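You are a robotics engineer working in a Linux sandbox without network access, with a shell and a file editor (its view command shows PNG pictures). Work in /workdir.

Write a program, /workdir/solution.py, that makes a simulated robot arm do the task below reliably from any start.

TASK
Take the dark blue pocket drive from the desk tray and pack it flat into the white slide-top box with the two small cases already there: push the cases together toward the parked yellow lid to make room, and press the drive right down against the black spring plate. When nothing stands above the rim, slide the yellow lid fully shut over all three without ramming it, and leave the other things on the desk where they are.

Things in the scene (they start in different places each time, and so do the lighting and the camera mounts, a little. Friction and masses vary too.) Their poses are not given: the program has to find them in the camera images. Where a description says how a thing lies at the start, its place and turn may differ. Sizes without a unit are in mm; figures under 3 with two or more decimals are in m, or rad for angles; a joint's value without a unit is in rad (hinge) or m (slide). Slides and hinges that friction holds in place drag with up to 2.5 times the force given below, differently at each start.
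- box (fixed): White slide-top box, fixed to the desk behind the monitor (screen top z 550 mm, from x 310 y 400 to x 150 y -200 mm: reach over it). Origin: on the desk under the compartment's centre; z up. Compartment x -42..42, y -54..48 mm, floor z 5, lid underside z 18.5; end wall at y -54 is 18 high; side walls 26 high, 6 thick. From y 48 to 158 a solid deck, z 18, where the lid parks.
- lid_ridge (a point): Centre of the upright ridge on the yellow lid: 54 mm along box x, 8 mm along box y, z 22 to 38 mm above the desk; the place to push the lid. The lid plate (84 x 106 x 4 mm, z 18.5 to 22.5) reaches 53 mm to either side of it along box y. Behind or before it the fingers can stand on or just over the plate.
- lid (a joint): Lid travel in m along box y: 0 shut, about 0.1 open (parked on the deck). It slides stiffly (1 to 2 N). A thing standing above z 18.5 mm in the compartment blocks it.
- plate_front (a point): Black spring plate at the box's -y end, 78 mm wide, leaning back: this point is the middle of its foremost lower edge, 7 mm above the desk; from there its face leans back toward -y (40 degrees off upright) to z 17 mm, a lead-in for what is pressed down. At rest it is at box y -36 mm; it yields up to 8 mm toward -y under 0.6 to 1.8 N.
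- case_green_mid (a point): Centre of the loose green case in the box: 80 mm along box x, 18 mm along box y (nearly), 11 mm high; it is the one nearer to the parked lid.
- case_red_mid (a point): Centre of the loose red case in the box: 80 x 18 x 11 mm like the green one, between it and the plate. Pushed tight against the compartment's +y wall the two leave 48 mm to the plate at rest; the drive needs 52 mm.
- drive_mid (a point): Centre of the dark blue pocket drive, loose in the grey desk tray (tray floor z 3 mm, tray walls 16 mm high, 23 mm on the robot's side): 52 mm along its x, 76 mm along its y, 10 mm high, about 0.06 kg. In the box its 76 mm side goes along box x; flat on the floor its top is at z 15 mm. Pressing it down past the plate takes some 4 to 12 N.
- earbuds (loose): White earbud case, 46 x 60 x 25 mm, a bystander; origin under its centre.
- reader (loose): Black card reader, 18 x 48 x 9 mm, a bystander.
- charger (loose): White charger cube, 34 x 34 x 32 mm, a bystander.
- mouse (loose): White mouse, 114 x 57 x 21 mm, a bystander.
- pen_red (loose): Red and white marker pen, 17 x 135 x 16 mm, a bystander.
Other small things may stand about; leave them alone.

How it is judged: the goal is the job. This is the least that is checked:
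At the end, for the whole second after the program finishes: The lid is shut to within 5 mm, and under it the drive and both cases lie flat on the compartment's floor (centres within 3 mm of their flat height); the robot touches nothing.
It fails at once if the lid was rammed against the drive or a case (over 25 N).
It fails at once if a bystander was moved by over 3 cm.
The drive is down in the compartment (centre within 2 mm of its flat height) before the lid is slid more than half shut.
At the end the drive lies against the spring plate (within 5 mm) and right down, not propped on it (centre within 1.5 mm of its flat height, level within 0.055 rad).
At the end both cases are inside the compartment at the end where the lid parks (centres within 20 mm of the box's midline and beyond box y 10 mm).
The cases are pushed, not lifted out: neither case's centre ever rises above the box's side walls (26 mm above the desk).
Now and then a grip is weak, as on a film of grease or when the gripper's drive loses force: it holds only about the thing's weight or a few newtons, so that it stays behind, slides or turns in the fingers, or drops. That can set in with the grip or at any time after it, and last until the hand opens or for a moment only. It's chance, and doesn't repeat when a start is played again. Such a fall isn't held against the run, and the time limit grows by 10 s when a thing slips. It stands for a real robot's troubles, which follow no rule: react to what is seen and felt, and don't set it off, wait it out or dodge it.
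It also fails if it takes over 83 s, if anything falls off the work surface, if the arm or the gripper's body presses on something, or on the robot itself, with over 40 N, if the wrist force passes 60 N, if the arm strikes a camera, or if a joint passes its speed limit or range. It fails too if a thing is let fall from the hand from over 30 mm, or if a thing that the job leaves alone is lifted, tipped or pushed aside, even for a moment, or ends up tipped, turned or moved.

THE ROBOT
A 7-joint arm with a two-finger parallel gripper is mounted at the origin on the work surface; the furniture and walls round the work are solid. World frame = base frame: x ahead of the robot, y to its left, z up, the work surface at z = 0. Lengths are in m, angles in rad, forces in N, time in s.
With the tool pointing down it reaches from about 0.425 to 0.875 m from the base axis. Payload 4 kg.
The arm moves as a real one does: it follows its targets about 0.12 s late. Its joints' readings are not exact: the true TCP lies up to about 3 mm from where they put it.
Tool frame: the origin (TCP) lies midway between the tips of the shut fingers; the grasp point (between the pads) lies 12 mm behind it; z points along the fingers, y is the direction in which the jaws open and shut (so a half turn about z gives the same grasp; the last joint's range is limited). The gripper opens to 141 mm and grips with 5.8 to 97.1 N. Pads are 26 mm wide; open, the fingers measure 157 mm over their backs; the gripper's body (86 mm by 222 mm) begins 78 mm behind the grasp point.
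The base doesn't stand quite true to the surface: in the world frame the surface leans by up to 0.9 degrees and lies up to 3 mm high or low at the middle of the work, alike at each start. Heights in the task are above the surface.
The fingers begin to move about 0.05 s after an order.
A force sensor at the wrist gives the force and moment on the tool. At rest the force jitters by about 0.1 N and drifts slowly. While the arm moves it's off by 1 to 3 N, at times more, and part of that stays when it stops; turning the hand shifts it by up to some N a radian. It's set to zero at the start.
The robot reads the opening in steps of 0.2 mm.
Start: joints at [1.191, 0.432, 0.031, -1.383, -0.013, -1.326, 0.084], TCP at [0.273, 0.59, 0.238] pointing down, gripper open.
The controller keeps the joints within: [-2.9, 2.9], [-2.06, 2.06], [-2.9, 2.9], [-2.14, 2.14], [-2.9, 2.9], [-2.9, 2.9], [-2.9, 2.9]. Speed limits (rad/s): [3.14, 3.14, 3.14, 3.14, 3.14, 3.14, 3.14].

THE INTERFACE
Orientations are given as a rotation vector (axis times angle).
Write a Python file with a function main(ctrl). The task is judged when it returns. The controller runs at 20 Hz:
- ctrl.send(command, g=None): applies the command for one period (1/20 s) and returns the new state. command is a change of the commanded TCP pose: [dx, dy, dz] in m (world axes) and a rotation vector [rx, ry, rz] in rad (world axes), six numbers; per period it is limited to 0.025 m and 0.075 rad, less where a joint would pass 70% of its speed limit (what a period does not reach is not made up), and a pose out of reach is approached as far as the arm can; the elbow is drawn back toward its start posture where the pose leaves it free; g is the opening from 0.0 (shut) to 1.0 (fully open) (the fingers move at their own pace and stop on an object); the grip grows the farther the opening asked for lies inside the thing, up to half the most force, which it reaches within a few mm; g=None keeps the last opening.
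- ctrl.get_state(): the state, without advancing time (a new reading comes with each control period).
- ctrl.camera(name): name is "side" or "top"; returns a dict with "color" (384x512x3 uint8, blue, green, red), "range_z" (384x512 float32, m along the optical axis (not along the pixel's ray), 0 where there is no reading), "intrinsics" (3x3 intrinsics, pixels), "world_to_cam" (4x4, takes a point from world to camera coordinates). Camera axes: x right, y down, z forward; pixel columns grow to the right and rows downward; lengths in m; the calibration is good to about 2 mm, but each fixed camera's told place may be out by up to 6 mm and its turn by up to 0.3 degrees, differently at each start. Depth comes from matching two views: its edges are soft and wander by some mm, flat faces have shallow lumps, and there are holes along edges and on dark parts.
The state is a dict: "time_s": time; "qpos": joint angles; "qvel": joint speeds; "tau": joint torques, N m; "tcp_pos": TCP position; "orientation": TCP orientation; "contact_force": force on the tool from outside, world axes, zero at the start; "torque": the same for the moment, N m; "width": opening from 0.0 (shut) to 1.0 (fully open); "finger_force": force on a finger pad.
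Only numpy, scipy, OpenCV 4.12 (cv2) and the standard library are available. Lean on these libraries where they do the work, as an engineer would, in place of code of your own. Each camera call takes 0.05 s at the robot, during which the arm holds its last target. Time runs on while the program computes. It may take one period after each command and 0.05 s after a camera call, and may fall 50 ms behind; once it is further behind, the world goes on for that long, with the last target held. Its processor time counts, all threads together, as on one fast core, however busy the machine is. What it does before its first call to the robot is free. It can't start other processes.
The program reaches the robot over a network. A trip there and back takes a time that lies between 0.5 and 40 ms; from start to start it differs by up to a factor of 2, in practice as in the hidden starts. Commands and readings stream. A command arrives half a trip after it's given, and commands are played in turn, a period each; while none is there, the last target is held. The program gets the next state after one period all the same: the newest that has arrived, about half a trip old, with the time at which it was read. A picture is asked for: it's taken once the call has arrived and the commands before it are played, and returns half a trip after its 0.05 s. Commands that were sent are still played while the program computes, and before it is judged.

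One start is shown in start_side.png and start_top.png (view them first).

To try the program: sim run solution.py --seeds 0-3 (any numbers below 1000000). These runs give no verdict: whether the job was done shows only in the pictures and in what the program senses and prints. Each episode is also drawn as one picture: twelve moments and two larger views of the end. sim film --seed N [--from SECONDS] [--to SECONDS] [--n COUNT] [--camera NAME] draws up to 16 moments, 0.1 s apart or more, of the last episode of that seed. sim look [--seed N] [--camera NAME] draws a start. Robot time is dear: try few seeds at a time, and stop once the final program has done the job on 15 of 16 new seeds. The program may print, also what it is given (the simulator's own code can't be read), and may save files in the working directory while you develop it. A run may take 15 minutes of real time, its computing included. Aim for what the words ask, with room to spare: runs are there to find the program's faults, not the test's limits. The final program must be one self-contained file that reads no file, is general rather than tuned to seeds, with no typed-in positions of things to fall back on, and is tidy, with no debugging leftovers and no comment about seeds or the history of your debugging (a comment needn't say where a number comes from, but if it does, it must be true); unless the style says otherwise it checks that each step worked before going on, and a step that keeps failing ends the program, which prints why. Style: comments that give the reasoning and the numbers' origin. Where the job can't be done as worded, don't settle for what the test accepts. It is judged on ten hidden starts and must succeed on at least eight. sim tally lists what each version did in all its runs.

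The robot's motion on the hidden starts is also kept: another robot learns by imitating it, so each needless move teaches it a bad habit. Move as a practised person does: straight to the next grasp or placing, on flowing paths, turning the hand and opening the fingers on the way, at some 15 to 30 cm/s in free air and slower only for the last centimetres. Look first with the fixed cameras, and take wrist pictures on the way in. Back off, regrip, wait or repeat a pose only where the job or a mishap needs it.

View /workdir/start_side.png

View /workdir/start_top.png

```bash
cd /workdir; ls -la; sim --help; sim run --help; sim film --help; sim look --help; nproc; python3 -c "import matplotlib; print(matplotlib.__version__)"
```

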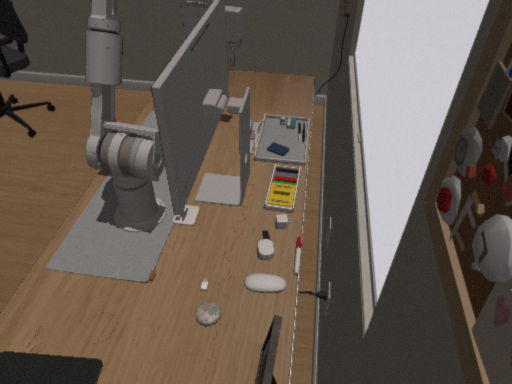

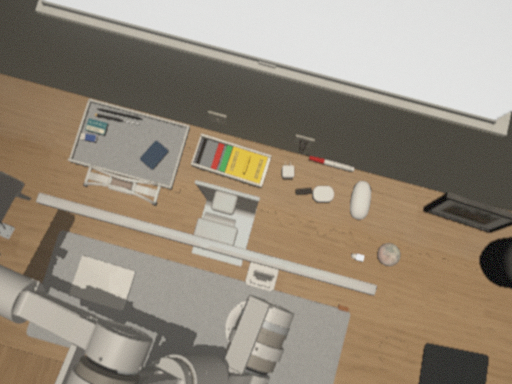

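```text
total 612
drwxr-xr-x  3 agent agent   4096 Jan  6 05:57 .
drwxr-xr-x 23 root  root    4096 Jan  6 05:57 ..
drwxr-xr-x  2 agent agent   4096 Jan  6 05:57 pics
-rw-r--r--  1 agent agent 298036 Jan  1  1970 start_side.png
-rw-r--r--  1 agent agent 314600 Jan  1  1970 start_top.png
usage: sim [-h] {run,look,film,tally} ...

positional arguments:
  {run,look,film,tally}

options:
  -h, --help            show this help message and exit
usage: sim run [-h] [--seeds SEEDS] [--film] program

positional arguments:
  program

options:
  -h, --help     show this help message and exit
  --seeds SEEDS
  --film
usage: sim film [-h] [--seed SEED] [--from START] [--to STOP] [--n N]
                [--camera CAMERA]

options:
  -h, --help       show this help message and exit
  --seed SEED
  --from START
  --to STOP
  --n N
  --camera CAMERA
usage: sim look [-h] [--seed SEED] [--camera CAMERA]

options:
  -h, --help       show this help message and exit
  --seed SEED
  --camera CAMERA
4
Traceback (most recent call last):
  File "<string>", line 1, in <module>
    import matplotlib; print(matplotlib.__version__)
    ^^^^^^^^^^^^^^^^^
ModuleNotFoundError: No module named 'matplotlib'
```

```bash
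cd /workdir; mkdir -p dev data; cat > dev/grab.py <<'E'
import numpy as np, pickle, os, time
def main(ctrl):
    s=ctrl.get_state(); print(s)
    d={'state':s}
    for n in ('top','side'):
        d[n]=[ctrl.camera(n) for i in range(4)]
    k=len(os.listdir('/workdir/data'))
    pickle.dump(d,open('/workdir/data/g%d_%d.pkl'%(k,os.getpid()),'wb'))
    for n in ('top','side'):
        print(d[n][0]['intrinsics'],np.linalg.inv(d[n][0]['world_to_cam']))
E
sim run dev/grab.py --seeds 0-5; ls data pics; python3 -c "import cv2,scipy,numpy;print(cv2.__version__,scipy.__version__,numpy.__version__)"
```

```text
seed 0: ran (1.92 s)
  peaks (forces smoothed over 0.04 s; joint_speed as a share of its limit): {'wrist_N': 0.15, 'joint_speed': 0.0}
  printed:
    {'time_s': 0.0, 'qpos': array([ 1.18778535,  0.43251471,  0.03426692, -1.3881971 , -0.00977656,
           -1.32767693,  0.08539695]), 'qvel': array([-0.0043507 , -0.00162615, -0.00338284, -0.00016319,  0.00091145,
            0.00445725,  0.00049375]), 'tau': array([  0.17132051, -43.73710383,  -1.73993685,  14.81109557,
            -1.20770941,  -0.08928402,   0.04569811]), 'tcp_pos': array([0.27047366, 0.58796044, 0.23604271]), 'orientation': array([ 2.64824456,  1.68985522, -0.01283513]), 'contact_force': array([0., 0., 0.]), 'torque': array([-0.00309163, -0.00199978, -0.0046503 ]), 'finger_force': 0.0, 'width': 0.9994876174210078}
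    [[493.31056647   0.         248.43769001]
     [  0.         493.31056647 186.82071012]
     [  0.           0.           1.        ]] [[ 0.00262543 -0.99186646  0.12725574  0.21493966]
     [-0.99989109 -0.00445192 -0.01407062  0.06786636]
     [ 0.0145227  -0.12720494 -0.99177013  1.40277591]
     [ 0.          0.          0.          1.        ]]
    [[402.26250908   0.         255.60629105]
     [  0.         402.26250908 185.72021569]
     [  0.           0.           1.        ]] [[ 0.9877202  -0.11503505  0.10571539  0.22950246]
     [-0.15565086 -0.66618389  0.72936399 -0.93847472]
     [-0.01347653 -0.73686224 -0.67590859  0.94113262]
     [ 0.          0.          0.          1.        ]]
seed 1: ran (1.92 s)
  peaks (forces smoothed over 0.04 s; joint_speed as a share of its limit): {'wrist_N': 0.15, 'joint_speed': 0.0}
  printed:
    {'time_s': 0.0, 'qpos': array([ 1.18779705,  0.43252542,  0.03425061, -1.38820874, -0.00977325,
           -1.32764601,  0.08537384]), 'qvel': array([-0.00391278, -0.000514  ,  0.00233061,  0.00242749,  0.00128736,
            0.00218413,  0.00135171]), 'tau': array([  0.17658773, -43.69791069,  -1.72109528,  14.85775063,
            -1.17279665,  -0.07423111,   0.04508445]), 'tcp_pos': array([0.27047587, 0.58796427, 0.23603128]), 'orientation': array([ 2.64823058,  1.68988208, -0.01282163]), 'contact_force': array([0., 0., 0.]), 'torque': array([ 0.00458897, -0.01049934,  0.00310634]), 'finger_force': 0.0, 'width': 0.9994876174210078}
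    [[493.31056647   0.         248.43769001]
     [  0.         493.31056647 186.82071012]
     [  0.           0.           1.        ]] [[-0.01925411 -0.99442306  0.10369213  0.21472807]
     [-0.99967241  0.01739838 -0.01877145  0.05711998]
     [ 0.01686269 -0.10401958 -0.99443229  1.39842696]
     [ 0.          0.          0.          1.        ]]
    [[402.26250908   0.         255.60629105]
     [  0.         402.26250908 185.72021569]
     [  0.           0.           1.        ]] [[ 0.99102674 -0.09611852  0.09288293  0.24702075]
     [-0.13360475 -0.69168783  0.70973073 -0.9331901 ]
     [-0.00397227 -0.71577173 -0.69832303  0.96431872]
     [ 0.          0.          0.          1.        ]]
seed 2: ran (1.97 s)
  peaks (forces smoothed over 0.04 s; joint_speed as a share of its limit): {'wrist_N': 0.15, 'joint_speed': 0.0}
  printed:
    {'time_s': 0.0, 'qpos': array([ 1.18781278,  0.43252582,  0.03425813, -1.38819819, -0.00978597,
           -1.32763663,  0.08538163]), 'qvel': array([ 0.00051076,  0.00068084,  0.00089193, -0.0023464 ,  0.00091768,
            0.00065611,  0.00042601]), 'tau': array([ 1.70613447e-01, -4.37338855e+01, -1.77967254e+00,  1.48106681e+01,
           -1.19697203e+00, -8.66240387e-02,  3.30452318e-03]), 'tcp_pos': array([0.27046996, 0.58797729, 0.23603581]), 'orientation': array([ 2.64821951,  1.68990807, -0.01278837]), 'contact_force': array([0., 0., 0.]), 'torque': array([ 0.00115572,  0.00602944, -0.00328386]), 'finger_force': 0.0, 'width': 0.9994876174210078}
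    [[493.31056647   0.         248.43769001]
     [  0.         493.31056647 186.82071012]
     [  0.           0.           1.        ]] [[-0.02926037 -0.99186318  0.1239002   0.20092024]
     [-0.99955276  0.02826854 -0.00975587  0.04996046]
     [ 0.00617401 -0.12413024 -0.99224673  1.42735069]
     [ 0.          0.          0.          1.        ]]
    [[402.26250908   0.         255.60629105]
     [  0.         402.26250908 185.72021569]
     [  0.           0.           1.        ]] [[ 0.98946526 -0.10224277  0.10249353  0.25211327]
     [-0.14457493 -0.66106565  0.73626782 -0.93830432]
     [-0.00752311 -0.74332942 -0.66888323  0.95948405]
     [ 0.          0.          0.          1.        ]]
seed 3: ran (2.02 s)
  peaks (forces smoothed over 0.04 s; joint_speed as a share of its limit): {'wrist_N': 0.15, 'joint_speed': 0.0}
  printed:
    {'time_s': 0.0, 'qpos': array([ 1.18780144,  0.43252372,  0.03424646, -1.38819952, -0.00975752,
           -1.32765217,  0.08538532]), 'qvel': array([-1.05241716e-03,  1.27186795e-03, -1.49369270e-03, -1.64914708e-03,
           -5.33180780e-04, -1.91111049e-03,  3.54821641e-05]), 'tau': array([  0.21040471, -43.71714872,  -1.75921023,  14.77487481,
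            -1.19799098,  -0.06387535,   0.05326423]), 'tcp_pos': array([0.27047094, 0.58796785, 0.23603574]), 'orientation': array([ 2.64825441,  1.68986973, -0.01282867]), 'contact_force': array([0., 0., 0.]), 'torque': array([-0.00305416, -0.00424583, -0.00649261]), 'finger_force': 0.0, 'width': 0.9994876174210078}
    [[493.31056647   0.         248.43769001]
     [  0.         493.31056647 186.82071012]
     [  0.           0.           1.        ]] [[-0.0124571  -0.99375801  0.11085957  0.21618452]
     [-0.99988336  0.01140007 -0.0101637   0.04947043]
     [ 0.00883645 -0.11097325 -0.99378411  1.42231549]
     [ 0.          0.          0.          1.        ]]
    [[402.26250908   0.         255.60629105]
     [  0.         402.26250908 185.72021569]
     [  0.           0.           1.        ]] [[ 0.99079861 -0.07106246  0.11518785  0.22907505]
     [-0.13272549 -0.67676601  0.72413515 -0.94080299]
     [ 0.0264964  -0.73276047 -0.67997062  0.95614826]
     [ 0.          0.          0.          1.        ]]
seed 4: ran (1.92 s)
  peaks (forces smoothed over 0.04 s; joint_speed as a share of its limit): {'wrist_N': 0.15, 'joint_speed': 0.0}
  printed:
    {'time_s': 0.0, 'qpos': array([ 1.1877998 ,  0.43252591,  0.03425483, -1.38819015, -0.00977081,
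           -1.32765297,  0.08535994]), 'qvel': array([-2.22187342e-03, -1.71574672e-03, -2.27753675e-03,  5.43076480e-04,
            6.15364614e-04, -6.88875983e-04,  2.77176397e-05]), 'tau': array([ 1.84678590e-01, -4.37656048e+01, -1.77353268e+00,  1.48178556e+01,
           -1.21582043e+00, -3.50270536e-02, -6.19001260e-03]), 'tcp_pos': array([0.27047354, 0.58797239, 0.23603863]), 'orientation': array([ 2.64822249,  1.6899136 , -0.01281162]), 'contact_force': array([0., 0., 0.]), 'torque': array([ 0.01205949, -0.00866163,  0.01295051]), 'finger_force': 0.0, 'width': 0.9994876174210078}
    [[493.31056647   0.         248.43769001]
     [  0.         493.31056647 186.82071012]
     [  0.           0.           1.        ]] [[-0.03279375 -0.99109905  0.12902423  0.2169275 ]
     [-0.9993184   0.03032532 -0.02105033  0.0552839 ]
     [ 0.01695026 -0.12962661 -0.99141799  1.39505369]
     [ 0.          0.          0.          1.        ]]
    [[402.26250908   0.         255.60629105]
     [  0.         402.26250908 185.72021569]
     [  0.           0.           1.        ]] [[ 0.99052633 -0.07846918  0.11269508  0.23603639]
     [-0.13582439 -0.68073825  0.71982441 -0.93191289]
     [ 0.02023182 -0.72831177 -0.68494718  0.9648344 ]
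     [ 0.          0.          0.          1.        ]]
seed 5: ran (2.02 s)
  peaks (forces smoothed over 0.04 s; joint_speed as a share of its limit): {'wrist_N': 0.15, 'joint_speed': 0.0}
  printed:
    {'time_s': 0.0, 'qpos': array([ 1.18780232,  0.43251352,  0.03425179, -1.38821735, -0.00976859,
           -1.32766766,  0.0853564 ]), 'qvel': array([-2.82487287e-03, -3.04046547e-03,  7.93874406e-06, -2.09877640e-04,
            7.86829710e-04, -3.86596318e-03, -1.70854990e-03]), 'tau': array([  0.20102595, -43.7751241 ,  -1.73761153,  14.75683444,
            -1.22289293,  -0.09635759,   0.06169224]), 'tcp_pos': array([0.27046651, 0.58795549, 0.23603506]), 'orientation': array([ 2.64820493,  1.68990826, -0.01284891]), 'contact_force': array([0., 0., 0.]), 'torque': array([-0.00101916,  0.00272798,  0.00437298]), 'finger_force': 0.0, 'width': 0.9994876174210078}
    [[493.31056647   0.         248.43769001]
     [  0.         493.31056647 186.82071012]
     [  0.           0.           1.        ]] [[-0.01979016 -0.99069908  0.13462425  0.1912639 ]
     [-0.99970733  0.0177341  -0.01645477  0.05584705]
     [ 0.01391429 -0.13491049 -0.99076009  1.42498645]
     [ 0.          0.          0.          1.        ]]
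    [[402.26250908   0.         255.60629105]
     [  0.         402.26250908 185.72021569]
     [  0.           0.           1.        ]] [[ 0.99266757 -0.08864489  0.08217777  0.25801533]
     [-0.12039524 -0.66447777  0.73754612 -0.94356146]
     [-0.01077439 -0.74203192 -0.67027795  0.95035914]
     [ 0.          0.          0.          1.        ]]
6 run
data:
g0_882.pkl
g1_884.pkl
g2_881.pkl
g3_883.pkl
g4_922.pkl
g5_925.pkl

pics:
4.12.0 1.16.1 2.3.5
```

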